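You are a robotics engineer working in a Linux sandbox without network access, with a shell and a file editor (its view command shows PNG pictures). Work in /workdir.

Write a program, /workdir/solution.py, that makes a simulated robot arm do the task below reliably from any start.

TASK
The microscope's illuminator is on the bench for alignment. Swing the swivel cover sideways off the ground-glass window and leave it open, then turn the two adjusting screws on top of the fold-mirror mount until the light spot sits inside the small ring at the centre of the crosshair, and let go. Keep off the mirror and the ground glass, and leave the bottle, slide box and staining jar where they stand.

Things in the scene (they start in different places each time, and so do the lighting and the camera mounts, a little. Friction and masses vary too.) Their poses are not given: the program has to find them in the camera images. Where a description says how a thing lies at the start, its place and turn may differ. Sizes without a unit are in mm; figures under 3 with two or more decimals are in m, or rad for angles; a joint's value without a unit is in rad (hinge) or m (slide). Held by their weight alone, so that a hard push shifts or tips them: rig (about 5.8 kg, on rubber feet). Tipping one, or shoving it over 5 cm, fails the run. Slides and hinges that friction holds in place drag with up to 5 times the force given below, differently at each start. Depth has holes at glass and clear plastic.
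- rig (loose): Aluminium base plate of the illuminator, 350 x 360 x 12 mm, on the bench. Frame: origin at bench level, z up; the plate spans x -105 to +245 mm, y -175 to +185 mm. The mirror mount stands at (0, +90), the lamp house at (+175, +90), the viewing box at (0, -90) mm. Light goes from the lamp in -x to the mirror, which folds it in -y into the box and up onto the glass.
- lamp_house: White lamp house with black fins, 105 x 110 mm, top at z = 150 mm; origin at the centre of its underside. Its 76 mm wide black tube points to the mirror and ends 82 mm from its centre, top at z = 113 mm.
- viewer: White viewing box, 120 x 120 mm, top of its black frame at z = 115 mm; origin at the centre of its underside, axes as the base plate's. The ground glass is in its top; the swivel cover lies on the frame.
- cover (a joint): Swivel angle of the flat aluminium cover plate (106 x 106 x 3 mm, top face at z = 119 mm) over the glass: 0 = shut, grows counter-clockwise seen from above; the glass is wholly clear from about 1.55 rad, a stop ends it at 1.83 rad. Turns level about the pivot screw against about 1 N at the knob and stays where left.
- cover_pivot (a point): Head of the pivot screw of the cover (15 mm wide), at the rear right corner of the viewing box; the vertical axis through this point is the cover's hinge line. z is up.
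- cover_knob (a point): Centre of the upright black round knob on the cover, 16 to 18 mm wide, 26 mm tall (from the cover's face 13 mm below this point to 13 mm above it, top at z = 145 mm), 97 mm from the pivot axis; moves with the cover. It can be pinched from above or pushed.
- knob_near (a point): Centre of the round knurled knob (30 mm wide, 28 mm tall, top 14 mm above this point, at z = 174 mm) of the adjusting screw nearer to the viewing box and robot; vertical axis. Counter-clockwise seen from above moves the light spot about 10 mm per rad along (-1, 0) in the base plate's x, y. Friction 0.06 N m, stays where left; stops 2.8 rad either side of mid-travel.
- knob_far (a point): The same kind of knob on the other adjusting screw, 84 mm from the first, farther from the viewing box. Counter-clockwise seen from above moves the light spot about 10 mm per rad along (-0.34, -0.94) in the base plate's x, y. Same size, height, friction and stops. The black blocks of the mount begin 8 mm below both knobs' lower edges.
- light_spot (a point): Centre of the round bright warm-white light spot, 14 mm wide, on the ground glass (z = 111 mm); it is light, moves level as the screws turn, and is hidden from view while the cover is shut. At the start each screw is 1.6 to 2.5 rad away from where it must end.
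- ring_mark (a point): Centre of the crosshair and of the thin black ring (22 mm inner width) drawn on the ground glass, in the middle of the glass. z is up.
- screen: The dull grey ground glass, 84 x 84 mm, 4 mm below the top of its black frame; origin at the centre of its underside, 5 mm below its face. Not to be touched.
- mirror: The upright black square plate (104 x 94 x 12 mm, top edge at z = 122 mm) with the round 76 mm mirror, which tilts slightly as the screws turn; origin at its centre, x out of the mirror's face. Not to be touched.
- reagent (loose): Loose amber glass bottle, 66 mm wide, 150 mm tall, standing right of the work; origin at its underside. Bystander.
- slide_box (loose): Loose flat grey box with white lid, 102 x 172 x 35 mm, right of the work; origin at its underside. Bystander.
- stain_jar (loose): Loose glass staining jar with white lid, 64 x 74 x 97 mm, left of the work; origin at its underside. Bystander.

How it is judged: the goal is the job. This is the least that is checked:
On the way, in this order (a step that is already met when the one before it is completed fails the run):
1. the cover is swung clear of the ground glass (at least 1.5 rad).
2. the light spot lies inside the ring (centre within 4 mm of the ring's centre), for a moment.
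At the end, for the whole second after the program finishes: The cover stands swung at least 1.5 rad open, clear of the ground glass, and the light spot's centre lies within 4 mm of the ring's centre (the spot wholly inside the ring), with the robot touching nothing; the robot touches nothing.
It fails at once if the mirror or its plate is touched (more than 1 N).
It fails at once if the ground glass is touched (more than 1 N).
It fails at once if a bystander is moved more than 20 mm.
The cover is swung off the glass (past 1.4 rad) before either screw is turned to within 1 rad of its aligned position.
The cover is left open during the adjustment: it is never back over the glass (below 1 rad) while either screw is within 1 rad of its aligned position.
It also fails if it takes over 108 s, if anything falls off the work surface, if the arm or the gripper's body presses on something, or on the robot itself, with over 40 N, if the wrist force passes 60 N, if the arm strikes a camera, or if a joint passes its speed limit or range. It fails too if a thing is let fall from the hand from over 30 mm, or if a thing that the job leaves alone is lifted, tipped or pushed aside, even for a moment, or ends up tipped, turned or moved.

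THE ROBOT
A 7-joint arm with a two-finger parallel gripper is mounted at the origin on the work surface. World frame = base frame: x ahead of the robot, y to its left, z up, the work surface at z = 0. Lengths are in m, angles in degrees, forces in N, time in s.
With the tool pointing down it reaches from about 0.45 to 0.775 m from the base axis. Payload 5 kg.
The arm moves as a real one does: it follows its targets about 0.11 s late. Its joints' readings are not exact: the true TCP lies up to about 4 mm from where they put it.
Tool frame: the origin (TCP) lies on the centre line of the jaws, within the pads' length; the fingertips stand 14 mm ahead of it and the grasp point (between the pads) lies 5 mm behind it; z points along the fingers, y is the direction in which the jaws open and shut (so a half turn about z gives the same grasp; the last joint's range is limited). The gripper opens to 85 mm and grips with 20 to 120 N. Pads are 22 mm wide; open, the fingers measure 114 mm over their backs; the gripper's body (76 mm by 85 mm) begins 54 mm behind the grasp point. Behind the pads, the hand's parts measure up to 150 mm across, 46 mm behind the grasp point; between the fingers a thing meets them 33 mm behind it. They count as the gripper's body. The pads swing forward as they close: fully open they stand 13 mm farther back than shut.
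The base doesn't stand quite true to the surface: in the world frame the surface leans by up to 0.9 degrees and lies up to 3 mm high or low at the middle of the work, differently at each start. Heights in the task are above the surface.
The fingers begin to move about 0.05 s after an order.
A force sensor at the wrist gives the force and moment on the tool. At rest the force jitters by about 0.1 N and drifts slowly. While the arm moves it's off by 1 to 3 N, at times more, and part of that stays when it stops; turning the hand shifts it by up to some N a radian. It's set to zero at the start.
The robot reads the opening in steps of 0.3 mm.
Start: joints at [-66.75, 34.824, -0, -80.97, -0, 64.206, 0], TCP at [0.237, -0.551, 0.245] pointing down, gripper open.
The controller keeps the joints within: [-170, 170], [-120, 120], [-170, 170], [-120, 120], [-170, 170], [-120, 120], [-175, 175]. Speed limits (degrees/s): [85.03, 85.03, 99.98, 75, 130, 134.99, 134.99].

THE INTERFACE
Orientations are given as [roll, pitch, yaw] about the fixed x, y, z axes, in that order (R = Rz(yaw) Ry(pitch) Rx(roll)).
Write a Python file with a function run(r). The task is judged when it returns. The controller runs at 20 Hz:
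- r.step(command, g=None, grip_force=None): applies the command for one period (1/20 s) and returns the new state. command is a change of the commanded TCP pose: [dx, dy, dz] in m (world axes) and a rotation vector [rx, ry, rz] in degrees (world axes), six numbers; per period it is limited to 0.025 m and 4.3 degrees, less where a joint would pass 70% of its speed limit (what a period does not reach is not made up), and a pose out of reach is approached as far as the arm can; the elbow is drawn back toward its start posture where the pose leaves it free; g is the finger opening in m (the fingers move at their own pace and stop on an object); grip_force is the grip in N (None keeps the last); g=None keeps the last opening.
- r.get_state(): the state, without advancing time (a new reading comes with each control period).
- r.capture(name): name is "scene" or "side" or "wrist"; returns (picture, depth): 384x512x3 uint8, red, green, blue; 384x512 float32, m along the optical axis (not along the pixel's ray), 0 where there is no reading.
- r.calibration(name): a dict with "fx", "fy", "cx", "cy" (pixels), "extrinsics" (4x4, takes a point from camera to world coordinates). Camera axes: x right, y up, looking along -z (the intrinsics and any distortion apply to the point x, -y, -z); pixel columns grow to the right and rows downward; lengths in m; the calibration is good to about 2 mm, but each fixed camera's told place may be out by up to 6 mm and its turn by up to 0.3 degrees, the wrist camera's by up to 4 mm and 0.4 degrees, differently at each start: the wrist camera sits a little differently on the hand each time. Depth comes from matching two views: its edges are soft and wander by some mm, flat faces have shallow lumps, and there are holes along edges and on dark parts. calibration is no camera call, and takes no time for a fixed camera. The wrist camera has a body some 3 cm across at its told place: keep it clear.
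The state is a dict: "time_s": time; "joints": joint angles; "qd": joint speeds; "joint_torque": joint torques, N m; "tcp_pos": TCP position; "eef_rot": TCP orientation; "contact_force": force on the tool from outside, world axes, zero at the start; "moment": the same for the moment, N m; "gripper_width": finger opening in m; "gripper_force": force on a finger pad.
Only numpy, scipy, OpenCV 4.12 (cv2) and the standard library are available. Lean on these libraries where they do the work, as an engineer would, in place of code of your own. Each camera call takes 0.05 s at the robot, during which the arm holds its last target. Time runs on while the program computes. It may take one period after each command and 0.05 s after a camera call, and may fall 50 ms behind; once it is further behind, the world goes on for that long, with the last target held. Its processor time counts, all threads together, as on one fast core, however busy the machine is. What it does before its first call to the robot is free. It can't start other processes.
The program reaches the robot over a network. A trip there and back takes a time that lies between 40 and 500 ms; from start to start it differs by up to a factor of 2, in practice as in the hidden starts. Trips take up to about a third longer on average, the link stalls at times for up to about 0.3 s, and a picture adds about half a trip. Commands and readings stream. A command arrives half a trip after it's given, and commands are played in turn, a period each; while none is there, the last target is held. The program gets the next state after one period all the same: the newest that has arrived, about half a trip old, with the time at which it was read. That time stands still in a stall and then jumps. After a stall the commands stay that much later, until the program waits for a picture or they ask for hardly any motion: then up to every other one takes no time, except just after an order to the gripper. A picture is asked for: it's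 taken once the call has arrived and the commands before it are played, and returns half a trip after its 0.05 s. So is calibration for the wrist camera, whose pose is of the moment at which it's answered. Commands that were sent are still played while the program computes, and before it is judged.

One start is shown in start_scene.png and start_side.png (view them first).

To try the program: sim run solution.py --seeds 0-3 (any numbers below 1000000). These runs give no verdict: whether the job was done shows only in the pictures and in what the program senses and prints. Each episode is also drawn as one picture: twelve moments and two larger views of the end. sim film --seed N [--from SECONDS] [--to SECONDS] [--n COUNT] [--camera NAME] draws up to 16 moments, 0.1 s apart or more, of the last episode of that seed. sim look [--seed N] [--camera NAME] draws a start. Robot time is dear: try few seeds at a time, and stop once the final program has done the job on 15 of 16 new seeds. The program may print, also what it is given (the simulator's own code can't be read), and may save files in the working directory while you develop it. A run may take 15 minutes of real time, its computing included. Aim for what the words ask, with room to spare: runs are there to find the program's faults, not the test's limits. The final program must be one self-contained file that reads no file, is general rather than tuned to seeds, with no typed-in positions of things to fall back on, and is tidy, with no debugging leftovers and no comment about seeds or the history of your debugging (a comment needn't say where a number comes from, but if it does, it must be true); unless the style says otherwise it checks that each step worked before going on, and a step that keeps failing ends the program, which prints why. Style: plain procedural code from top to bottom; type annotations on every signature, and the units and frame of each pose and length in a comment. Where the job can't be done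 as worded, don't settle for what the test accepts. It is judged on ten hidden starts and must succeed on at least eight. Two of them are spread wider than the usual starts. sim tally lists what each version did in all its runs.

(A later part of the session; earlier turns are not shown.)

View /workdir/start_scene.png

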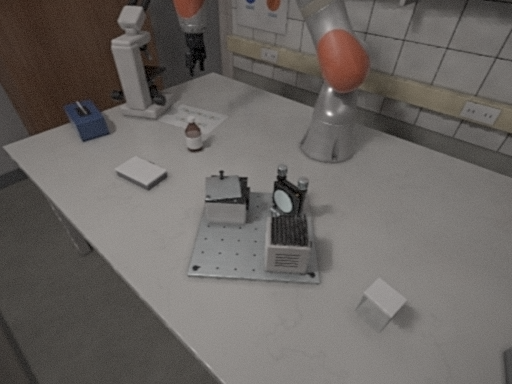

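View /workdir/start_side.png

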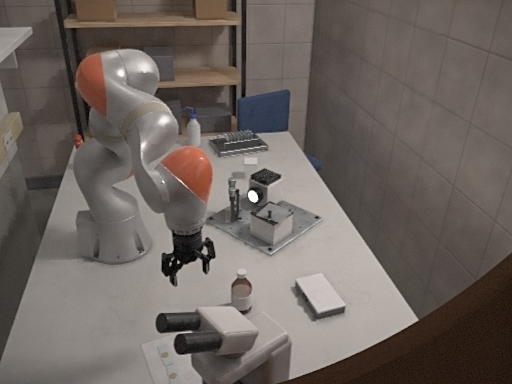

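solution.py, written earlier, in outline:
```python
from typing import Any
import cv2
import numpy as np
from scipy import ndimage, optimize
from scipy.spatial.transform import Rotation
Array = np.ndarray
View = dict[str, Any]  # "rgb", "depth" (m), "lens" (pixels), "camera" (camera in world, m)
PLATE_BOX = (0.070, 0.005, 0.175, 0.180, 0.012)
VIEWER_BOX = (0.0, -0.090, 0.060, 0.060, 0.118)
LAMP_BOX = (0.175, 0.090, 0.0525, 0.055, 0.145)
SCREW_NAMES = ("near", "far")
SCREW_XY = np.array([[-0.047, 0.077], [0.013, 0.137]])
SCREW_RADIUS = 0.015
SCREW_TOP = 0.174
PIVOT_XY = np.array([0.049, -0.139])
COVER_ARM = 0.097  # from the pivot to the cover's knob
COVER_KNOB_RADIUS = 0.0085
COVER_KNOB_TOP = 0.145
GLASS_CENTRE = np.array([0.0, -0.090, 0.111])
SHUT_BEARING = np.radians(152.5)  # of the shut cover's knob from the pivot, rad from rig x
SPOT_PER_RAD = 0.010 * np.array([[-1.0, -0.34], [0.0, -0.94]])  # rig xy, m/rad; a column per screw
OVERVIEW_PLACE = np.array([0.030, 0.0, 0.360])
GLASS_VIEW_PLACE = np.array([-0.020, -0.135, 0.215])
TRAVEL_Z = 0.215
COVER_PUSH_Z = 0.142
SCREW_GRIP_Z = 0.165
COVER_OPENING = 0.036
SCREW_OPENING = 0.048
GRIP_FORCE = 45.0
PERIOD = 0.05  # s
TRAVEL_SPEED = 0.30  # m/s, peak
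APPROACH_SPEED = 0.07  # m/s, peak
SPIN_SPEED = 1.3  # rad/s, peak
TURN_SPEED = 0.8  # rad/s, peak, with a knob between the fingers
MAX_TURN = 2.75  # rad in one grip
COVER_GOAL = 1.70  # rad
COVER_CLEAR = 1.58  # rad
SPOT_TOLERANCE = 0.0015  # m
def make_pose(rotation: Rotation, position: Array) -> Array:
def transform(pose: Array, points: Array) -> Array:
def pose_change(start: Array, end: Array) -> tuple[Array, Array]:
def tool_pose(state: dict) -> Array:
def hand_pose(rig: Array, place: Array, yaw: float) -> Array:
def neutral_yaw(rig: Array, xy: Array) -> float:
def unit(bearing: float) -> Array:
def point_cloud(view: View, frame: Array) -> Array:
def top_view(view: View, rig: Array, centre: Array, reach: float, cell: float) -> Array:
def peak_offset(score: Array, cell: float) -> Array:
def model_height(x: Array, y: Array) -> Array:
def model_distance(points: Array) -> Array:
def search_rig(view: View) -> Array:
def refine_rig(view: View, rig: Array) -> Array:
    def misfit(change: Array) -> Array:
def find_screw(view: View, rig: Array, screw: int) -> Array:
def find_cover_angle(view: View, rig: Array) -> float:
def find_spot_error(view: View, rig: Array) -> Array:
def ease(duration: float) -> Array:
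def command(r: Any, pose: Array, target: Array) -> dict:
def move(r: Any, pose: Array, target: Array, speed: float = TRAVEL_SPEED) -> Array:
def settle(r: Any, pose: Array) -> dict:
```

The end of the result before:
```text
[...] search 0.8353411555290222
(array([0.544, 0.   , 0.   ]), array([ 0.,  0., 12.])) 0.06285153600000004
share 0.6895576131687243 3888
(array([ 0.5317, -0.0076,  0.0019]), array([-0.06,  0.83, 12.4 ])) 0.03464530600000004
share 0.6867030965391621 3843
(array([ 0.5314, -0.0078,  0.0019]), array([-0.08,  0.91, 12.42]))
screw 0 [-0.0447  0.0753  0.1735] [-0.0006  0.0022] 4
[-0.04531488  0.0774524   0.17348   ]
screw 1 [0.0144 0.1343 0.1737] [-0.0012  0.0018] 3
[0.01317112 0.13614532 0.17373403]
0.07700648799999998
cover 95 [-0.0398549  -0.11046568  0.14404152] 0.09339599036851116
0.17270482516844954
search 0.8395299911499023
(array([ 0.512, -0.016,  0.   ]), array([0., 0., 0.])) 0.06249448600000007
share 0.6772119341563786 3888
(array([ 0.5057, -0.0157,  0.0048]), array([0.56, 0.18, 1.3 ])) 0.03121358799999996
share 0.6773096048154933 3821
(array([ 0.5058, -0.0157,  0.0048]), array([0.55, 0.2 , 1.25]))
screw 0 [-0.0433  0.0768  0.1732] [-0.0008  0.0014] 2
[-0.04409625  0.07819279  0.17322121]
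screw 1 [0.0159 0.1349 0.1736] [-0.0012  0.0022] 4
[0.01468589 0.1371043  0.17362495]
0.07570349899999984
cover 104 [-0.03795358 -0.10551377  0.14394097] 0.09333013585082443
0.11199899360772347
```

```bash
cd /workdir; cat solution.py wrap.txt > dev.py; sim run dev.py --seeds 0-1
cat > t2.py <<'E'
import pickle,numpy as np,cv2
from solution import *
rows=[]
for k in range(3):
    o=pickle.load(open(f'data/p{k}.pkl','rb'))
    V=lambda x:dict(rgb=x[0],depth=x[1],lens=x[2],camera=x[2]['extrinsics'])
    rig=refine_rig(V(o['top']),search_rig(V(o['scene'])))
    P=point_cloud(V(o['top']),rig); d=model_distance(P)
    im=np.zeros((384,512)); im[o['top'][1]>0]=d
    rows.append(cv2.applyColorMap(np.clip(128+im/.008*128,0,255).astype('u1'),cv2.COLORMAP_TURBO))
cv2.imwrite('pics/a.png',np.hstack(rows))
E
python3 t2.py
```

View /workdir/pics/a.png

```text
seed 0: ran (44.85 s, 0.17 s of it while the program computed)
  peaks (forces smoothed over 0.04 s; joint_speed as a share of its limit): {'wrist_N': 20.33, 'joint_speed': 0.64}
  printed:
    search 0.8276099562644958
    share 0.6924882629107981 3834
    screw 0 [-0.0421  0.0764  0.1729] [-0.0006 -0.0006] 2
    screw 0 [-0.045   0.078   0.1732] [-0.0004  0.0016] 4
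    mount [ 0.00227595 -0.00127473]
    share 0.7013123359580052 3810
    rig [ 0.50862    -0.01380876  0.00489183] [0.54897356 0.1846798  0.97742847]
    cover 94 [-0.03825208 -0.10572467  0.14398696] 0.09337452751791633
    angle 0.11654814663058066
    cover 461 [ 0.0139029  -0.23061299  0.14467612] 0.09858576164835692
    angle 1.684246032504813
    error [-0.034  -0.0196] [-2.69106383 -2.08510638] 19.1167
    screw 0 [-0.0449  0.0776  0.1731] [-0.0004 -0.0002] 2
    screw 1 [0.0149 0.1368 0.1735] [-0.0006 -0.002 ] 2
    cover 456 [ 0.01400037 -0.23065601  0.14475071] 0.09856872881770026
    angle 1.6866601123471363
    error [ 0.002  -0.0036] [ 0.33021277 -0.38297872] 43.4583
    log 1
seed 1: ran (21.37 s, 0.23 s of it while the program computed)
  peaks (forces smoothed over 0.04 s; joint_speed as a share of its limit): {'wrist_N': 6.44, 'joint_speed': 0.68}
  printed:
    search 0.8288891911506653
    share 0.6884396060134785 3858
    screw 0 [-0.045   0.0761  0.1734] [-0.0012 -0.0012] 3
    screw 0 [-0.041   0.0765  0.1738] [0.     0.0018] 3
    mount [0.00217675 0.00270277]
    share 0.687001287001287 3885
    rig [ 0.5334804  -0.01077661  0.00198093] [-0.06992571  0.91287375 12.57328536]
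    cover 120 [-0.04044643 -0.11053052  0.1439187 ] 0.09396037677512686
    angle 0.17256143187263784
    Stopped: the hand stopped 1.4 mm from its target [1.23247915e-04 9.54893006e-05 6.74352036e-03]
    log 0
seed 0 drawn, picture: /workdir/pics/film_5_0.png
seed 1 drawn, picture: /workdir/pics/film_5_1.png
2 run
search 0.8271766304969788
share 0.6856534468991217 3757
search 0.8353411555290222
share 0.6895576131687243 3888
search 0.8395299911499023
share 0.6772119341563786 3888
```

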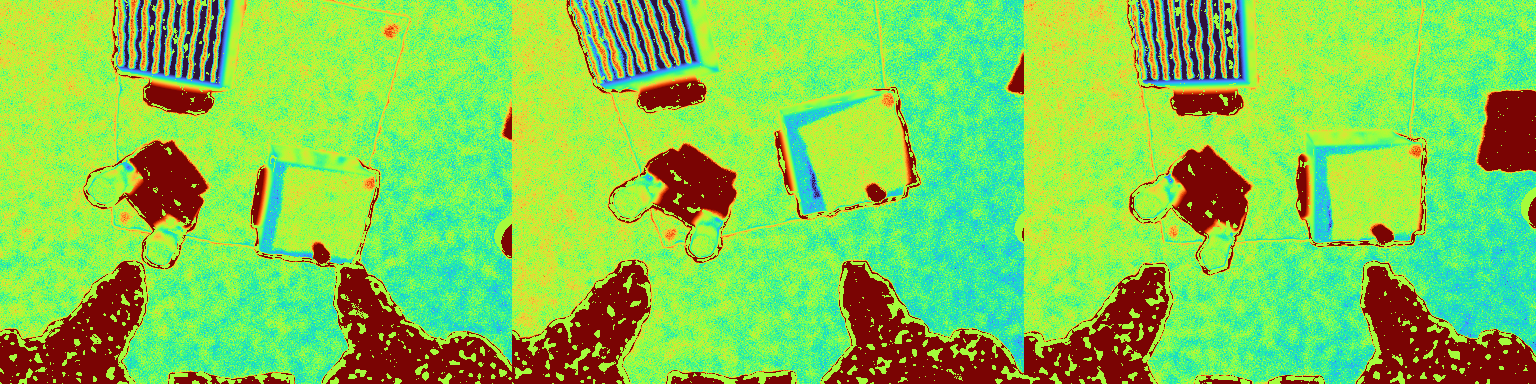

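```bash
cd /workdir; cat > lg.py <<'E'
import pickle,sys,numpy as np
from scipy.spatial.transform import Rotation as R
np.set_printoptions(suppress=True,linewidth=200,precision=1)
S,C=pickle.load(open(sys.argv[1],'rb'))
a,b,n=map(float,sys.argv[2:5])
for c,g,s in S[::int(n)]:
    if a<=s['time_s']<=b: print(f"{s['time_s']:.2f}",s['tcp_pos']*1000,f"{s['eef_rot'][2]:.1f}",'F',s['contact_force'],'M',f"{s['moment'].round(2).tolist()}",f"w{s['gripper_width']*1000:.1f} g{s['gripper_force']:.0f}",*( [s['joints'],s['qd']] if len(sys.argv)>5 else []))
E
python3 lg.py data/r0.pkl 10 22 5 q; python3 lg.py data/r1.pkl 10 45 4
cat > t3.py <<'E'
import pickle,numpy as np,cv2
from solution import *
S,C=pickle.load(open('data/r1.pkl','rb'))
A=[];B=[]
for n,a,o in C:
    if n=='find_spot_error':
        A.append(a[0]['rgb'][...,::-1]); B.append(cv2.cvtColor(cv2.resize(top_view(a[0],a[1],GLASS_CENTRE,.064,.00025),(512,512)).clip(0,255).astype('u1'),cv2.COLOR_GRAY2BGR))
    if n=='find_screw' and len(A)==1 and a[2]==0 or n=='find_screw' and len(A)==2:
        A.append(a[0]['rgb'][...,::-1]); O=cv2.cvtColor(top_view(a[0],a[1],o,.0256,.0001)[:512,:512].clip(0,255).astype('u1'),cv2.COLOR_GRAY2BGR); cv2.circle(O,(256,256),150,(0,0,255)); B.append(O)
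cv2.imwrite('pics/a.png',np.vstack([np.hstack(A),np.hstack(B)]))
E
python3 t3.py
```

View /workdir/pics/a.png

```text
10.10 [496.6 -40.7 217.7] -28.8 F [2.4 1.2 0.1] M [0.02, -0.02, 0.02] w35.9 g0 [  -1.1   25.4   -4.3 -100.9    1.8   54.6   22.7] [-35.8   9.    9.8  14.6  -5.1   5.  -92.1]
10.32 [509.6 -91.9 217.8] -14.7 F [ 2.3 -0.8  0.1] M [-0.04, -0.03, 0.03] w35.9 g0 [ -8.5  27.5  -2.  -97.4   0.6  55.8   4.1] [-28.3   9.5   9.3  15.3  -5.3   5.5 -72.4]
10.60 [ 517.7 -124.2  217.8] -5.7 F [ 1.4  0.8 -0.1] M [-0.03, -0.03, 0.03] w35.9 g0 [-12.9  29.2  -0.5 -94.8  -0.3  56.8  -7.4] [-2.4  1.   1.1  1.5 -0.5  0.6 -6.6]
10.83 [ 517.9 -124.9  214.9] -5.4 F [0.4 2.1 0.4] M [0.02, -0.03, 0.03] w35.9 g0 [-13.   29.4  -0.4 -94.9  -0.3  56.4  -7.8] [-0.1  2.1  0.1 -1.4 -0.1 -3.5 -0. ]
11.08 [ 517.7 -125.   204.4] -5.4 F [0.1 1.5 0.9] M [0.01, -0.03, 0.04] w35.9 g0 [-13.   30.2  -0.4 -95.4  -0.3  55.1  -7.8] [-0.1  4.2  0.1 -2.5 -0.1 -6.7 -0. ]
11.36 [ 517.5 -125.   187.4] -5.4 F [1.  2.  0.1] M [0.01, -0.03, 0.03] w35.9 g0 [-13.   31.6  -0.4 -96.2  -0.3  53.   -7.8] [-0.1  5.5  0.1 -2.8 -0.1 -8.3  0. ]
11.60 [ 517.2 -125.1  171. ] -5.4 F [ 0.1  1.8 -0.1] M [0.02, -0.02, 0.04] w35.9 g0 [-13.1  33.   -0.4 -96.8  -0.3  51.   -7.8] [-0.1  5.7  0.  -2.3 -0.1 -8.   0.1]
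11.85 [ 516.9 -125.2  156.2] -5.4 F [0.3 1.6 0.4] M [0.02, -0.03, 0.03] w35.9 g0 [-13.1  34.3  -0.4 -97.3  -0.3  49.2  -7.8] [-0.   4.5  0.1 -1.5  0.  -6.1 -0. ]
12.10 [ 516.8 -125.2  146.8] -5.4 F [ 1.2  2.  -0.7] M [0.02, -0.03, 0.02] w35.9 g0 [-13.1  35.1  -0.4 -97.6  -0.3  48.1  -7.7] [-0.   2.  -0.  -0.6  0.  -2.6 -0. ]
12.32 [ 516.5 -127.2  144.8] -5.4 F [ 1.1  2.  -0.2] M [0.04, -0.02, 0.03] w35.9 g0 [-13.3  35.4  -0.4 -97.6  -0.3  47.9  -8. ] [-3.4  0.5 -0.2  1.   0.1  0.2 -3.6]
12.60 [ 515.9 -134.8  144.8] -5.3 F [0.7 1.9 0.2] M [0.02, -0.02, 0.03] w35.9 g0 [-14.1  35.5  -0.4 -97.3  -0.4  48.   -8.9] [-1.5  0.2  0.8  0.3 -0.6  0.2 -4.1]
12.84 [ 516.1 -138.8  144.9] -2.8 F [0.8 5.7 0.4] M [0.75, -0.0, 0.04] w35.9 g2 [-15.   35.6   0.2 -97.1  -0.8  48.1 -11.5] [ -5.5   0.9   3.6   1.5  -2.9   0.8 -16.8]
13.10 [ 516.9 -148.6  144.8] 3.0 F [-2.4  6.4  0.9] M [0.8, 0.55, 0.07] w35.9 g2 [-16.8  36.    1.4 -96.5  -1.8  48.4 -17.4] [ -8.8   2.1   5.8   3.7  -4.7   1.9 -28.6]
13.34 [ 519.7 -161.4  144.8] 10.7 F [-3.9  5.2  0.4] M [0.7, 1.06, 0.11] w35.9 g2 [-19.2  36.6   3.  -95.3  -3.1  49.  -25.5] [-10.3   3.7   7.1   6.3  -5.8   3.3 -36.6]
13.58 [ 525.4 -176.3  144.7] 20.1 F [-6.8  4.6  0.3] M [0.51, 1.27, 0.12] w35.9 g2 [-21.7  37.7   4.9 -93.4  -4.6  49.9 -35.1] [-10.5   5.4   7.7   9.3  -6.5   4.6 -41.8]
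13.85 [ 535.8 -193.1  144.7] 31.7 F [-5.5  3.9 -0.9] M [0.23, 1.31, 0.14] w35.9 g2 [-24.4  39.4   6.9 -90.4  -6.3  51.4 -46.7] [ -9.    7.2   7.7  12.5  -6.6   6.3 -44.2]
14.09 [ 548.5 -206.7  144.5] 42.6 F [-6.3  2.8  0.5] M [-0.03, 1.35, 0.14] w35.9 g2 [-26.3  41.3   8.7 -87.1  -7.9  53.  -57.4] [ -6.7   8.2   7.   14.3  -6.3   7.1 -43.6]
14.36 [ 564.6 -218.5  144.3] 54.3 F [-6.5  1.7  0.6] M [-0.22, 1.21, 0.12] w35.9 g2 [-27.7  43.5  10.4 -83.2  -9.5  54.9 -68.8] [ -3.6   8.4   5.6  14.9  -5.2   7.4 -40.6]
14.61 [ 579.6 -225.5  144.2] 64.0 F [-5.9  1.4  0.3] M [-0.35, 1.12, 0.11] w35.9 g2 [-28.3  45.5  11.6 -79.7 -10.6  56.7 -78.1] [ -1.3   7.6   3.9  13.7  -3.8   6.6 -35.3]
14.84 [ 592.5 -229.2  144. ] 71.9 F [-5.9  0.3  1.1] M [-0.61, 1.09, 0.13] w35.9 g2 [-28.3  47.1  12.3 -76.7 -11.3  58.1 -85.7] [  0.4   6.1   1.9  11.4  -2.    5.5 -28.9]
15.07 [ 602.6 -230.9  143.9] 77.9 F [-5.6 -0.8  1.1] M [-0.73, 1.0, 0.12] w35.9 g2 [-28.1  48.3  12.5 -74.5 -11.5  59.2 -91.5] [  1.7   4.   -0.5   7.8   0.3   3.6 -20.3]
15.35 [ 609.  -231.5  143.8] 81.6 F [-4.9 -0.1  0.7] M [-0.62, 0.86, 0.11] w35.9 g2 [-27.5  49.   11.9 -73.1 -11.1  59.8 -95.5] [ 2.5  0.9 -3.4  2.4  2.9  0.9 -7.9]
15.53 [ 608.  -230.9  143.8] 82.1 F [-0.7  3.4  0. ] M [0.02, -0.04, 0.04] w35.9 g0 [-27.1  48.8  11.2 -73.4 -10.4  59.5 -96.3] [ 1.4 -4.3 -4.3 -7.3  4.  -4.  -2.8]
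15.83 [ 600.6 -229.9  146.4] 82.1 F [-1.3  3.  -3.4] M [0.02, -0.0, 0.04] w47.9 g0 [-26.7  47.7  10.  -75.   -9.3  58.9 -97. ] [ 1.9 -5.9 -3.2  1.7  4.3  7.6 -2.7]
16.08 [ 601.7 -229.8  197.7] 82.1 F [-1.7  2.   0.9] M [0.02, -0.02, 0.03] w47.9 g0 [-26.2  44.1   9.5 -73.   -7.9  64.2 -97.9] [  1.8 -14.4  -2.1  10.4   5.1  23.5  -3.4]
16.35 [ 600.3 -227.3  216.9] 80.1 F [-1.2  2.6  0.2] M [0.0, -0.03, 0.05] w47.9 g0 [-25.4  42.5   8.2 -72.6  -6.7  66.  -96.5] [ 6.5 -4.2 -8.4 -6.4  6.6 -2.9 22.2]
16.61 [ 591.7 -214.   217.1] 69.2 F [-0.1  2.4 -0.3] M [0.0, -0.03, 0.04] w47.9 g0 [-22.8  40.8   5.2 -75.5  -4.4  64.7 -86.2] [ 12.7  -8.9 -14.1 -14.6  10.7  -6.7  54.5]
16.85 [ 579.2 -194.8  217.2] 53.5 F [ 0.4  2.7 -0.9] M [0.02, -0.02, 0.04] w47.9 g0 [-19.3  38.4   1.5 -79.4  -1.7  63.  -70.9] [ 15.9 -10.1 -15.9 -17.1  11.3  -7.4  68.9]
17.09 [ 565.5 -173.8  217.3] 36.3 F [ 0.1  3.  -0.3] M [0.03, -0.01, 0.04] w47.9 g0 [-15.4  36.1  -2.2 -83.4   0.9  61.3 -53.9] [ 15.9  -8.9 -14.1 -15.6   9.3  -6.3  67.8]
17.33 [ 553.8 -155.9  217.4] 21.6 F [ 0.1  1.9 -1.2] M [0.03, -0.02, 0.03] w47.9 g0 [-12.   34.2  -5.1 -86.7   2.7  60.  -39.2] [ 11.5  -6.2  -9.1 -10.9   5.6  -4.2  50.7]
17.58 [ 547.1 -145.6  217.5] 13.1 F [ 0.4  2.8 -0. ] M [0.04, -0.02, 0.04] w47.9 g0 [-10.2  33.2  -6.4 -88.5   3.5  59.3 -30.5] [ 2.2 -1.8 -0.9 -3.1  0.5 -1.2 15.6]
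17.86 [ 546.3 -144.5  217.5] 12.2 F [0.7 2.3 0. ] M [0.02, -0.03, 0.04] w47.9 g0 [-10.4  33.1  -6.  -88.7   3.2  59.2 -29.3] [-1.5 -0.1  2.1 -0.  -1.3 -0.   1.1]
18.10 [ 546.3 -144.5  217.5] 12.2 F [ 0.7  2.3 -0. ] M [0.02, -0.02, 0.04] w47.9 g0 [-10.7  33.   -5.5 -88.7   2.9  59.2 -29.1] [-1.4 -0.1  1.9 -0.1 -1.2 -0.   0.9]
18.35 [ 546.3 -144.5  217.5] 12.2 F [ 0.7  2.2 -0. ] M [0.02, -0.02, 0.04] w47.9 g0 [-11.   33.   -5.  -88.7   2.6  59.2 -28.8] [-1.2 -0.   1.7  0.1 -1.1  0.   0.8]
18.59 [ 546.3 -144.5  217.4] 12.2 F [0.6 2.3 0. ] M [0.02, -0.02, 0.04] w47.9 g0 [-11.3  33.   -4.6 -88.7   2.4  59.2 -28.6] [-1.1 -0.1  1.6 -0.  -1.  -0.   0.8]
18.84 [ 546.3 -144.5  217.5] 12.2 F [ 0.5  2.3 -0. ] M [0.02, -0.02, 0.04] w47.9 g0 [-11.6  33.   -4.3 -88.7   2.1  59.2 -28.5] [-1.  -0.   1.4  0.  -0.9  0.   0.7]
19.09 [ 546.3 -144.5  217.5] 12.2 F [ 0.6  2.2 -0. ] M [0.02, -0.02, 0.04] w47.9 g0 [-11.8  33.   -3.9 -88.7   1.9  59.2 -28.3] [-0.9 -0.   1.3  0.  -0.9 -0.   0.6]
19.35 [ 546.3 -144.5  217.4] 12.2 F [ 0.6  2.3 -0.1] M [0.01, -0.02, 0.04] w47.9 g0 [-12.1  33.   -3.6 -88.7   1.7  59.2 -28.1] [-0.9 -0.   1.2 -0.  -0.8 -0.1  0.6]
19.59 [ 546.3 -144.5  217.5] 12.2 F [ 0.6  2.2 -0. ] M [0.02, -0.02, 0.04] w47.9 g0 [-12.3  33.   -3.3 -88.7   1.5  59.2 -28. ] [-0.8 -0.   1.  -0.1 -0.7 -0.   0.5]
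19.85 [ 546.3 -144.5  217.5] 12.2 F [ 0.6  2.2 -0. ] M [0.02, -0.03, 0.04] w47.9 g0 [-12.5  33.   -3.  -88.7   1.3  59.2 -27.9] [-0.7 -0.   1.  -0.  -0.6 -0.   0.5]
10.30 [458.8  59.2 220.8] -55.4 F [-0.5 -0.1  0.1] M [-0.01, 0.01, -0.0] w47.9 g0
10.52 [458.8  59.1 220.8] -55.3 F [-0.6  0.5  0. ] M [0.03, 0.01, 0.0] w39.6 g0
10.70 [459.6  45.7 220.6] -52.6 F [0.2 1.3 1.1] M [0.1, 0.02, -0.0] w35.9 g0
10.92 [462.6  -1.7 220.2] -43.3 F [ 0.  -0.2 -0.1] M [0.03, 0.03, 0.0] w35.9 g0
11.12 [465.9 -57.1 219.7] -32.5 F [-2.3 -1.7 -0.3] M [-0.04, 0.05, 0.02] w35.9 g0
11.28 [468.1 -95.2 219.3] -25.0 F [-2.4 -1.3  0.8] M [-0.08, 0.06, 0.01] w35.9 g0
11.49 [ 469.3 -120.   219. ] -20.1 F [-2.1 -1.3 -0.7] M [-0.08, 0.06, 0.02] w35.9 g0
11.71 [ 469.5 -121.   216.8] -19.9 F [-2.1 -0.5  0.5] M [-0.02, 0.06, 0.01] w35.9 g0
11.92 [ 469.4 -121.   209. ] -19.8 F [-1.5 -0.6  0.6] M [-0.02, 0.06, 0.01] w35.9 g0
12.12 [ 469.4 -120.8  197.8] -19.8 F [-1.9 -0.6  0.4] M [-0.02, 0.06, 0.02] w35.9 g0
12.28 [ 469.4 -120.7  186.9] -19.8 F [-2.1 -0.1 -0.1] M [-0.02, 0.06, 0.02] w35.9 g0
12.51 [ 469.3 -120.6  171.7] -19.8 F [-2.2  0.4 -0.3] M [-0.02, 0.06, 0.01] w35.9 g0
12.70 [ 469.3 -120.5  160.1] -19.8 F [-2.2 -1.  -0.1] M [-0.03, 0.06, 0.02] w35.9 g0
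12.92 [ 469.2 -120.4  150.3] -19.8 F [-2.1 -0.6 -0.3] M [-0.03, 0.06, 0.02] w35.9 g0
13.10 [ 469.1 -120.4  146.4] -19.8 F [-1.8  0.  -0.3] M [-0.01, 0.05, 0.01] w35.9 g0
13.31 [ 467.4 -125.3  145.9] -19.8 F [-1.9 -0.6 -0.2] M [-0.03, 0.07, 0.02] w35.9 g0
13.52 [ 465.9 -129.6  145.9] -19.6 F [-2.3  0.2  0. ] M [-0.01, 0.07, 0.02] w35.9 g0
13.67 [ 465.4 -131.7  145.9] -18.4 F [-2.  -0.2 -0.1] M [0.07, 0.03, 0.01] w35.9 g0
13.90 [ 464.1 -138.4  145.8] -14.2 F [-3.   3.1  0.6] M [0.8, 0.12, 0.05] w35.9 g2
14.12 [ 462.9 -148.4  145.7] -8.2 F [-4.8  3.8  1.7] M [0.91, 0.58, 0.08] w35.9 g2
14.28 [ 462.9 -158.   145.6] -2.6 F [-5.5  3.3  1.2] M [0.87, 0.75, 0.1] w35.9 g2
14.53 [ 464.9 -173.7  145.4] 6.7 F [-6.5  2.5  1.4] M [0.71, 0.91, 0.11] w35.9 g2
14.68 [ 467.7 -184.   145.3] 13.0 F [-8.1  1.9  1.1] M [0.66, 1.06, 0.11] w35.9 g2
14.92 [ 474.7 -200.2  145.1] 23.4 F [-8.6 -0.4  0.3] M [0.42, 1.21, 0.12] w35.9 g2
15.07 [ 481.3 -210.5  144.9] 30.5 F [-9.2  0.   1.2] M [0.32, 1.2, 0.11] w35.9 g2
15.32 [ 493.7 -224.6  144.8] 41.5 F [-9.6 -2.3  0.3] M [-0.0, 1.32, 0.13] w35.9 g2
15.52 [ 504.1 -233.   144.7] 49.4 F [-9.4 -3.2  0.9] M [-0.07, 1.24, 0.12] w35.9 g2
15.69 [ 513.4 -238.9  144.6] 55.9 F [-7.9 -4.7  0.4] M [-0.28, 1.24, 0.12] w35.9 g2
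15.90 [ 523.5 -243.7  144.5] 62.4 F [-7.9 -5.2  0.8] M [-0.46, 1.24, 0.14] w35.9 g2
16.11 [ 531.3 -246.5  144.5] 67.3 F [-7.2 -5.4  1.4] M [-0.43, 1.09, 0.11] w35.9 g2
16.29 [ 535.7 -247.8  144.5] 69.9 F [-7.2 -6.6  1.1] M [-0.6, 1.13, 0.12] w35.9 g2
16.52 [ 536.3 -247.6  144.5] 70.9 F [-2.  -3.7  0.1] M [-0.15, 0.04, 0.05] w35.9 g0
16.71 [ 530.1 -245.3  144.6] 70.9 F [-3.2 -3.5  0. ] M [-0.14, 0.11, 0.05] w35.9 g0
16.91 [ 528.4 -244.9  155.3] 70.9 F [-2.1 -4.1 -3.1] M [-0.15, 0.08, 0.05] w47.9 g0
17.12 [ 529.1 -245.6  203.6] 70.9 F [-2.6 -3.4  3.9] M [-0.14, 0.09, 0.05] w47.9 g0
17.32 [ 528.5 -244.3  217.5] 69.8 F [-2.5 -4.5  0.2] M [-0.18, 0.07, 0.05] w47.9 g0
17.52 [ 524.8 -235.3  217.7] 63.2 F [-2.3 -3.1 -1.2] M [-0.17, 0.08, 0.05] w47.9 g0
17.72 [ 518.8 -220.   217.9] 51.9 F [-4.3 -3.  -0.1] M [-0.13, 0.09, 0.05] w47.9 g0
17.88 [ 512.7 -204.6  218. ] 40.5 F [-2.5 -2.2 -0.1] M [-0.11, 0.09, 0.04] w47.9 g0
18.12 [ 503.9 -182.2  218.3] 24.0 F [-3.2 -1.7 -0.3] M [-0.07, 0.1, 0.03] w47.9 g0
18.32 [ 497.3 -165.6  218.5] 11.7 F [-3.  -0.8  0.2] M [-0.05, 0.1, 0.03] w47.9 g0
18.51 [ 493.1 -154.8  218.6] 3.7 F [-3.1 -0.7 -0.2] M [-0.03, 0.1, 0.02] w47.9 g0
18.72 [ 491.7 -151.3  218.6] 1.1 F [-2.7 -0.9  0. ] M [-0.04, 0.08, 0.02] w47.9 g0
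19.32 [ 491.6 -151.2  218.6] 1.0 F [-2.7 -1.  -0.1] M [-0.05, 0.09, 0.02] w47.9 g0
19.52 [ 491.5 -150.2  218.6] 1.4 F [-2.5 -2.   0.2] M [-0.09, 0.08, 0.03] w47.9 g0
19.71 [ 489.9 -139.6  218.7] 5.6 F [-2.9 -2.3 -0. ] M [-0.08, 0.08, 0.02] w47.9 g0
19.89 [ 486.9 -118.6  218.9] 13.9 F [-3.9 -2.8 -0.3] M [-0.09, 0.1, 0.03] w47.9 g0
20.12 [481.8 -82.8 219.3] 28.0 F [-2.3 -3.3 -0.1] M [-0.1, 0.1, 0.03] w47.9 g0
20.32 [476.4 -44.9 219.7] 43.1 F [-2.6 -2.8 -0.6] M [-0.11, 0.1, 0.05] w47.9 g0
20.53 [470.8  -7.  220.1] 58.1 F [-3.3 -3.8  0.3] M [-0.12, 0.09, 0.04] w47.9 g0
20.72 [466.5  22.7 220.4] 69.8 F [-3.  -4.4 -1.4] M [-0.12, 0.08, 0.05] w47.9 g0
20.93 [462.9  47.8 220.6] 79.8 F [-3.  -4.4 -0.8] M [-0.12, 0.08, 0.05] w47.9 g0
21.10 [461.2  58.7 220.7] 84.1 F [-1.8 -3.8  0.1] M [-0.13, 0.07, 0.06] w47.9 g0
21.74 [461.   60.4 220.7] 84.8 F [-2.2 -4.6  0.1] M [-0.16, 0.07, 0.05] w47.9 g0
21.94 [461.   60.3 220.6] 84.8 F [-2.1 -4.3  0.5] M [-0.16, 0.07, 0.05] w47.9 g0
22.13 [461.2  60.4 216.7] 84.8 F [-2.1 -4.6  0.4] M [-0.16, 0.07, 0.05] w47.9 g0
22.32 [461.4  60.6 206.8] 84.8 F [-1.9 -4.1  0.2] M [-0.16, 0.06, 0.05] w47.9 g0
22.51 [461.5  60.7 201.9] 84.8 F [-2.2 -4.4  1.6] M [-0.16, 0.06, 0.05] w47.9 g0
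22.75 [462.   60.9 187.8] 84.8 F [-2.4 -4.3  0.3] M [-0.16, 0.06, 0.04] w47.9 g0
22.93 [462.3  61.1 177.4] 84.8 F [-2.4 -4.   0.3] M [-0.16, 0.06, 0.05] w47.9 g0
23.12 [462.4  61.3 170.8] 84.8 F [-2.2 -4.4 -0.3] M [-0.16, 0.06, 0.05] w47.9 g0
23.35 [462.5  61.3 169.9] 84.8 F [-2.1 -4.4  0. ] M [-0.16, 0.07, 0.05] w47.9 g0
23.55 [462.5  61.3 169.9] 84.8 F [-2.2 -4.4  0.1] M [-0.16, 0.06, 0.05] w47.9 g0
23.75 [462.5  61.3 169.9] 84.8 F [-5.7 -4.4 11.3] M [-0.16, 0.72, 0.05] w28.4 g44
23.93 [462.5  61.3 170. ] 84.8 F [-4.6 -4.6  7.8] M [-0.18, 0.58, 0.05] w28.4 g44
24.06 [462.5  61.3 170. ] 84.8 F [-4.6 -4.7  7.8] M [-0.18, 0.58, 0.05] w28.4 g44
24.35 [462.5  61.3 170. ] 84.3 F [-4.6 -4.7  8.2] M [-0.18, 0.57, 0.12] w28.4 g44
24.50 [462.5  61.2 170. ] 83.5 F [-4.6 -4.9  8. ] M [-0.19, 0.55, 0.12] w28.4 g44
24.75 [462.5  61.3 170. ] 80.4 F [-4.7 -4.7  7.9] M [-0.18, 0.48, 0.12] w28.4 g44
24.95 [462.6  61.2 170. ] 76.5 F [-3.9 -4.5  7.9] M [-0.21, 0.38, 0.13] w28.4 g44
25.15 [462.6  61.3 170. ] 71.5 F [-3.8 -5.   8.1] M [-0.25, 0.26, 0.11] w28.4 g44
25.32 [462.7  61.2 170. ] 66.5 F [-3.5 -4.8  8.1] M [-0.28, 0.15, 0.12] w28.4 g44
25.53 [462.7  61.3 170. ] 59.6 F [-2.7 -5.3  7.8] M [-0.38, 0.06, 0.13] w28.4 g44
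25.72 [462.8  61.2 170.1] 52.9 F [-3.1 -4.8  8. ] M [-0.47, -0.03, 0.12] w28.4 g44
25.78 [462.8  61.2 170.1] 50.4 F [-2.4 -4.8  7.9] M [-0.52, -0.07, 0.12] w28.4 g44
26.13 [462.9  61.1 170.1] 36.0 F [-1.  -6.2  7.4] M [-0.79, -0.29, 0.12] w28.4 g44
26.34 [462.9  61.1 170.1] 26.9 F [-0.8 -7.1  7.9] M [-0.98, -0.4, 0.12] w28.4 g44
26.52 [462.9  61.  170.1] 19.0 F [-0.6 -6.6  7.9] M [-1.16, -0.47, 0.11] w28.4 g44
26.73 [463.   60.9 170.1] 9.1 F [-0.5 -8.5  8.3] M [-1.4, -0.51, 0.11] w28.4 g44
26.92 [463.   60.9 170.1] 0.7 F [-0.  -8.3  8.3] M [-1.63, -0.52, 0.11] w28.4 g44
27.12 [463.   60.8 170.1] -8.3 F [ 0.7 -9.1  8.5] M [-1.84, -0.51, 0.1] w28.4 g44
27.30 [463.   60.7 170.1] -16.5 F [  0.5 -10.5   8.5] M [-2.04, -0.46, 0.1] w28.4 g44
27.52 [463.   60.6 170.1] -26.1 F [  0.4 -11.   10. ] M [-2.28, -0.38, 0.1] w28.4 g44
27.73 [463.   60.6 170.1] -34.5 F [ -0.3 -12.1  10.3] M [-2.45, -0.29, 0.1] w28.4 g44
27.95 [462.9  60.6 170.1] -42.6 F [ -0.7 -13.2  11.2] M [-2.65, -0.18, 0.1] w28.4 g44
28.12 [462.9  60.5 170.1] -48.6 F [ -0.7 -12.9  11.7] M [-2.75, -0.08, 0.1] w28.4 g44
28.32 [462.8  60.5 170.1] -54.7 F [ -1.3 -13.5  12.2] M [-2.84, 0.01, 0.09] w28.4 g44
28.42 [462.8  60.5 170.1] -57.2 F [ -1.9 -14.1  12.9] M [-2.91, 0.06, 0.09] w28.4 g44
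28.75 [462.8  60.4 170.1] -64.5 F [ -1.8 -15.5  12.7] M [-3.21, 0.09, 0.09] w28.4 g45
28.95 [462.7  60.4 170.1] -67.1 F [ -1.5 -15.1  13. ] M [-3.23, 0.15, 0.09] w28.4 g45
29.14 [462.8  60.4 170.1] -68.8 F [ -1.3 -15.3  12.7] M [-3.14, 0.17, 0.08] w28.4 g45
29.35 [462.8  60.4 170.1] -69.4 F [ -1.5 -15.4  12.8] M [-3.19, 0.17, 0.09] w28.4 g45
29.55 [462.7  60.4 170.1] -69.4 F [ -1.5 -15.3  12.3] M [-3.16, 0.15, 0.08] w28.4 g44
29.75 [462.5  61.3 169.9] -69.4 F [ 0.2  0.1 -0.1] M [-0.01, -0.02, 0.0] w47.9 g0
29.95 [462.5  61.3 169.9] -69.4 F [ 0.1 -0.  -0.2] M [-0.02, -0.02, -0.01] w47.9 g0
30.15 [462.5  61.2 169.9] -69.4 F [ 0.2 -0.1 -0.3] M [-0.01, -0.02, 0.0] w47.9 g0
30.31 [462.3  61.2 183.6] -69.4 F [ 0.4  0.3 -2.1] M [-0.01, -0.01, -0.01] w47.9 g0
30.54 [463.   60.9 219.6] -69.2 F [ 0.  -0.2  1.6] M [-0.01, -0.01, -0.0] w47.9 g0
30.73 [463.7  61.8 220.8] -66.9 F [-0.6  0.3  0.3] M [-0.01, -0.0, -0.0] w47.9 g0
30.95 [466.2  64.5 220.8] -60.6 F [-0.7 -0.2  1. ] M [-0.01, 0.01, -0.0] w47.9 g0
31.15 [469.7  68.3 220.8] -51.7 F [-1.   0.2 -0. ] M [-0.0, 0.02, -0.01] w47.9 g0
31.34 [474.   72.8 220.8] -41.1 F [-1.6 -0.2  0.4] M [-0.01, 0.03, 0.01] w47.9 g0
31.55 [479.4  78.4 220.8] -27.8 F [-1.6 -0.1  0.5] M [-0.02, 0.06, 0.01] w47.9 g0
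31.74 [484.8  84.2 220.9] -14.4 F [-2.4  0.4  0.4] M [-0.03, 0.07, 0.01] w47.9 g0
31.82 [486.9  86.4 220.8] -8.9 F [-1.5 -0.4  0.1] M [-0.03, 0.07, 0.02] w47.9 g0
32.11 [495.6  95.5 220.9] 12.4 F [-3.1 -1.2  0. ] M [-0.06, 0.09, 0.03] w47.9 g0
32.33 [501.8 102.1 221. ] 27.9 F [-3.1 -3.2 -1. ] M [-0.08, 0.1, 0.04] w47.9 g0
32.54 [507.5 108.2 221.1] 42.1 F [-3.2 -2.8  0.6] M [-0.1, 0.09, 0.04] w47.9 g0
32.75 [512.3 113.3 221.1] 54.0 F [-2.5 -3.3  0.7] M [-0.13, 0.09, 0.05] w47.9 g0
32.90 [515.2 116.2 221.1] 61.1 F [-2.2 -3.9 -0.1] M [-0.14, 0.09, 0.05] w47.9 g0
33.08 [517.9 119.1 221.1] 67.8 F [-2.6 -3.5  0.3] M [-0.14, 0.08, 0.05] w47.9 g0
33.35 [519.9 121.2 221.1] 72.7 F [-2.  -4.2  0.1] M [-0.14, 0.07, 0.05] w47.9 g0
34.13 [520.  121.4 221.1] 73.1 F [-2.5 -4.2  0. ] M [-0.15, 0.08, 0.05] w47.9 g0
34.31 [520.  121.3 220.8] 73.1 F [-2.6 -4.   0.3] M [-0.15, 0.07, 0.04] w47.9 g0
34.39 [520.1 121.3 219.2] 73.1 F [-2.8 -4.4  0.3] M [-0.15, 0.07, 0.05] w47.9 g0
34.73 [520.3 120.9 208.7] 73.1 F [-2.4 -4.   1.6] M [-0.14, 0.07, 0.05] w47.9 g0
34.89 [520.5 120.6 199.6] 73.1 F [-2.7 -3.2  0.4] M [-0.14, 0.07, 0.04] w47.9 g0
35.09 [520.8 120.3 186.3] 73.1 F [-1.9 -4.6 -0.1] M [-0.15, 0.07, 0.05] w47.9 g0
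35.32 [521.  119.9 174.5] 73.1 F [-2.7 -4.3  0.1] M [-0.14, 0.08, 0.05] w47.9 g0
35.53 [521.1 119.7 170.7] 73.1 F [-2.5 -4.3 -0. ] M [-0.15, 0.08, 0.05] w47.9 g0
35.73 [521.2 119.7 170.6] 73.1 F [-2.4 -4.2  0.2] M [-0.15, 0.08, 0.05] w47.9 g0
35.92 [521.2 119.7 170.6] 73.1 F [-2.6 -4.1 -0. ] M [-0.15, 0.07, 0.05] w39.6 g0
36.11 [521.1 119.7 170.7] 73.1 F [-5.9 -4.   7.4] M [-0.07, 0.79, 0.06] w28.4 g44
36.33 [521.1 119.7 170.7] 73.1 F [-5.9 -4.   7.6] M [-0.09, 0.78, 0.06] w28.4 g44
36.47 [521.1 119.8 170.8] 73.1 F [-5.9 -4.   7.7] M [-0.08, 0.79, 0.09] w28.4 g44
36.72 [521.1 119.8 170.8] 71.5 F [-6.3 -3.9  7.9] M [-0.06, 0.85, 0.13] w28.4 g44
36.90 [521.1 119.7 170.8] 68.7 F [-6.5 -3.5  8.4] M [-0.02, 0.93, 0.12] w28.4 g44
37.07 [521.  119.8 170.8] 65.2 F [-7.1 -3.5  9.1] M [0.04, 1.04, 0.13] w28.4 g44
37.33 [520.9 119.8 170.7] 58.0 F [-8.  -2.4 10.3] M [0.16, 1.26, 0.13] w28.4 g45
37.53 [520.9 119.8 170.7] 51.0 F [-9.8 -2.  10.6] M [0.31, 1.51, 0.13] w28.4 g45
37.73 [520.8 119.9 170.8] 43.4 F [-10.2  -0.5  12.3] M [0.49, 1.69, 0.14] w28.4 g45
37.93 [520.8 120.  170.7] 35.1 F [-11.7   0.8  13.3] M [0.73, 1.84, 0.14] w28.4 g45
38.14 [520.7 120.1 170.8] 26.1 F [-12.4   2.9  13.5] M [1.01, 1.97, 0.13] w28.4 g45
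38.32 [520.7 120.2 170.8] 18.2 F [-12.1   4.3  14.3] M [1.27, 2.03, 0.13] w28.4 g45
38.53 [520.7 120.3 170.8] 8.4 F [-12.5   5.7  14.7] M [1.59, 2.07, 0.12] w28.4 g45
38.69 [520.8 120.3 170.8] 1.3 F [-11.8   7.   13.9] M [1.83, 2.06, 0.11] w28.4 g45
38.92 [520.8 120.4 170.9] -8.9 F [-11.4   8.7  14.7] M [2.15, 1.98, 0.11] w28.4 g45
39.11 [520.8 120.6 170.9] -16.4 F [-11.3  10.4  13.9] M [2.39, 1.89, 0.1] w28.4 g45
39.31 [520.8 120.6 170.9] -24.0 F [-10.7  11.5  13.9] M [2.59, 1.76, 0.09] w28.4 g45
39.52 [520.8 120.7 170.9] -31.1 F [-10.1  12.5  13.7] M [2.77, 1.63, 0.09] w28.4 g45
39.72 [520.9 120.7 170.9] -36.8 F [-8.4 13.  13.5] M [2.91, 1.5, 0.08] w28.4 g45
39.91 [520.9 120.7 170.9] -41.2 F [-7.8 12.8 13.5] M [2.8, 1.37, 0.08] w28.4 g45
40.13 [521.  120.8 170.9] -44.7 F [-7.5 13.9 12.3] M [3.0, 1.23, 0.07] w28.4 g45
40.32 [521.  120.8 170.9] -46.1 F [-7.2 14.  12.3] M [3.03, 1.19, 0.07] w28.4 g45
40.51 [521.  120.8 170.9] -46.3 F [-7.2 14.  12.1] M [3.03, 1.19, 0.06] w28.4 g45
40.67 [521.  120.7 170.8] -46.3 F [-0.9  0.9 -0.3] M [0.06, 0.03, 0.0] w31.0 g0
40.92 [521.2 119.6 170.6] -46.4 F [-1.1  0.2 -0. ] M [-0.0, 0.03, 0.01] w47.9 g0
41.13 [521.1 119.7 170.6] -46.4 F [-1.   0.2  0.1] M [-0.01, 0.03, 0.01] w47.9 g0
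41.27 [521.  119.7 173.4] -46.4 F [-0.7 -0.3 -3.6] M [-0.01, 0.03, 0.01] w47.9 g0
41.54 [521.7 119.  218.8] -46.3 F [-0.8  0.5  2.9] M [0.04, 0.01, 0.01] w47.9 g0
41.69 [520.4 110.4 220.9] -44.7 F [-0.9  0.8 -0.5] M [0.07, 0.02, 0.0] w47.9 g0
41.94 [515.7  66.5 220.6] -37.1 F [-1.3  0.   0.2] M [0.04, 0.03, 0.01] w47.9 g0
42.12 [510.5  18.9 220.2] -28.8 F [-1.5 -1.  -0. ] M [0.01, 0.05, 0.01] w47.9 g0
42.33 [504.3 -38.2 219.7] -18.8 F [-1.4 -1.2  0.3] M [-0.03, 0.06, 0.02] w47.9 g0
42.49 [499.3 -83.5 219.3] -10.9 F [-3.6 -2.2  0. ] M [-0.06, 0.08, 0.02] w47.9 g0
42.69 [ 494.4 -126.8  218.9] -3.4 F [-1.9 -1.4  0.9] M [-0.1, 0.09, 0.03] w47.9 g0
42.91 [ 491.8 -149.6  218.6] 0.6 F [-2.8 -1.9 -0.6] M [-0.12, 0.09, 0.03] w47.9 g0
```

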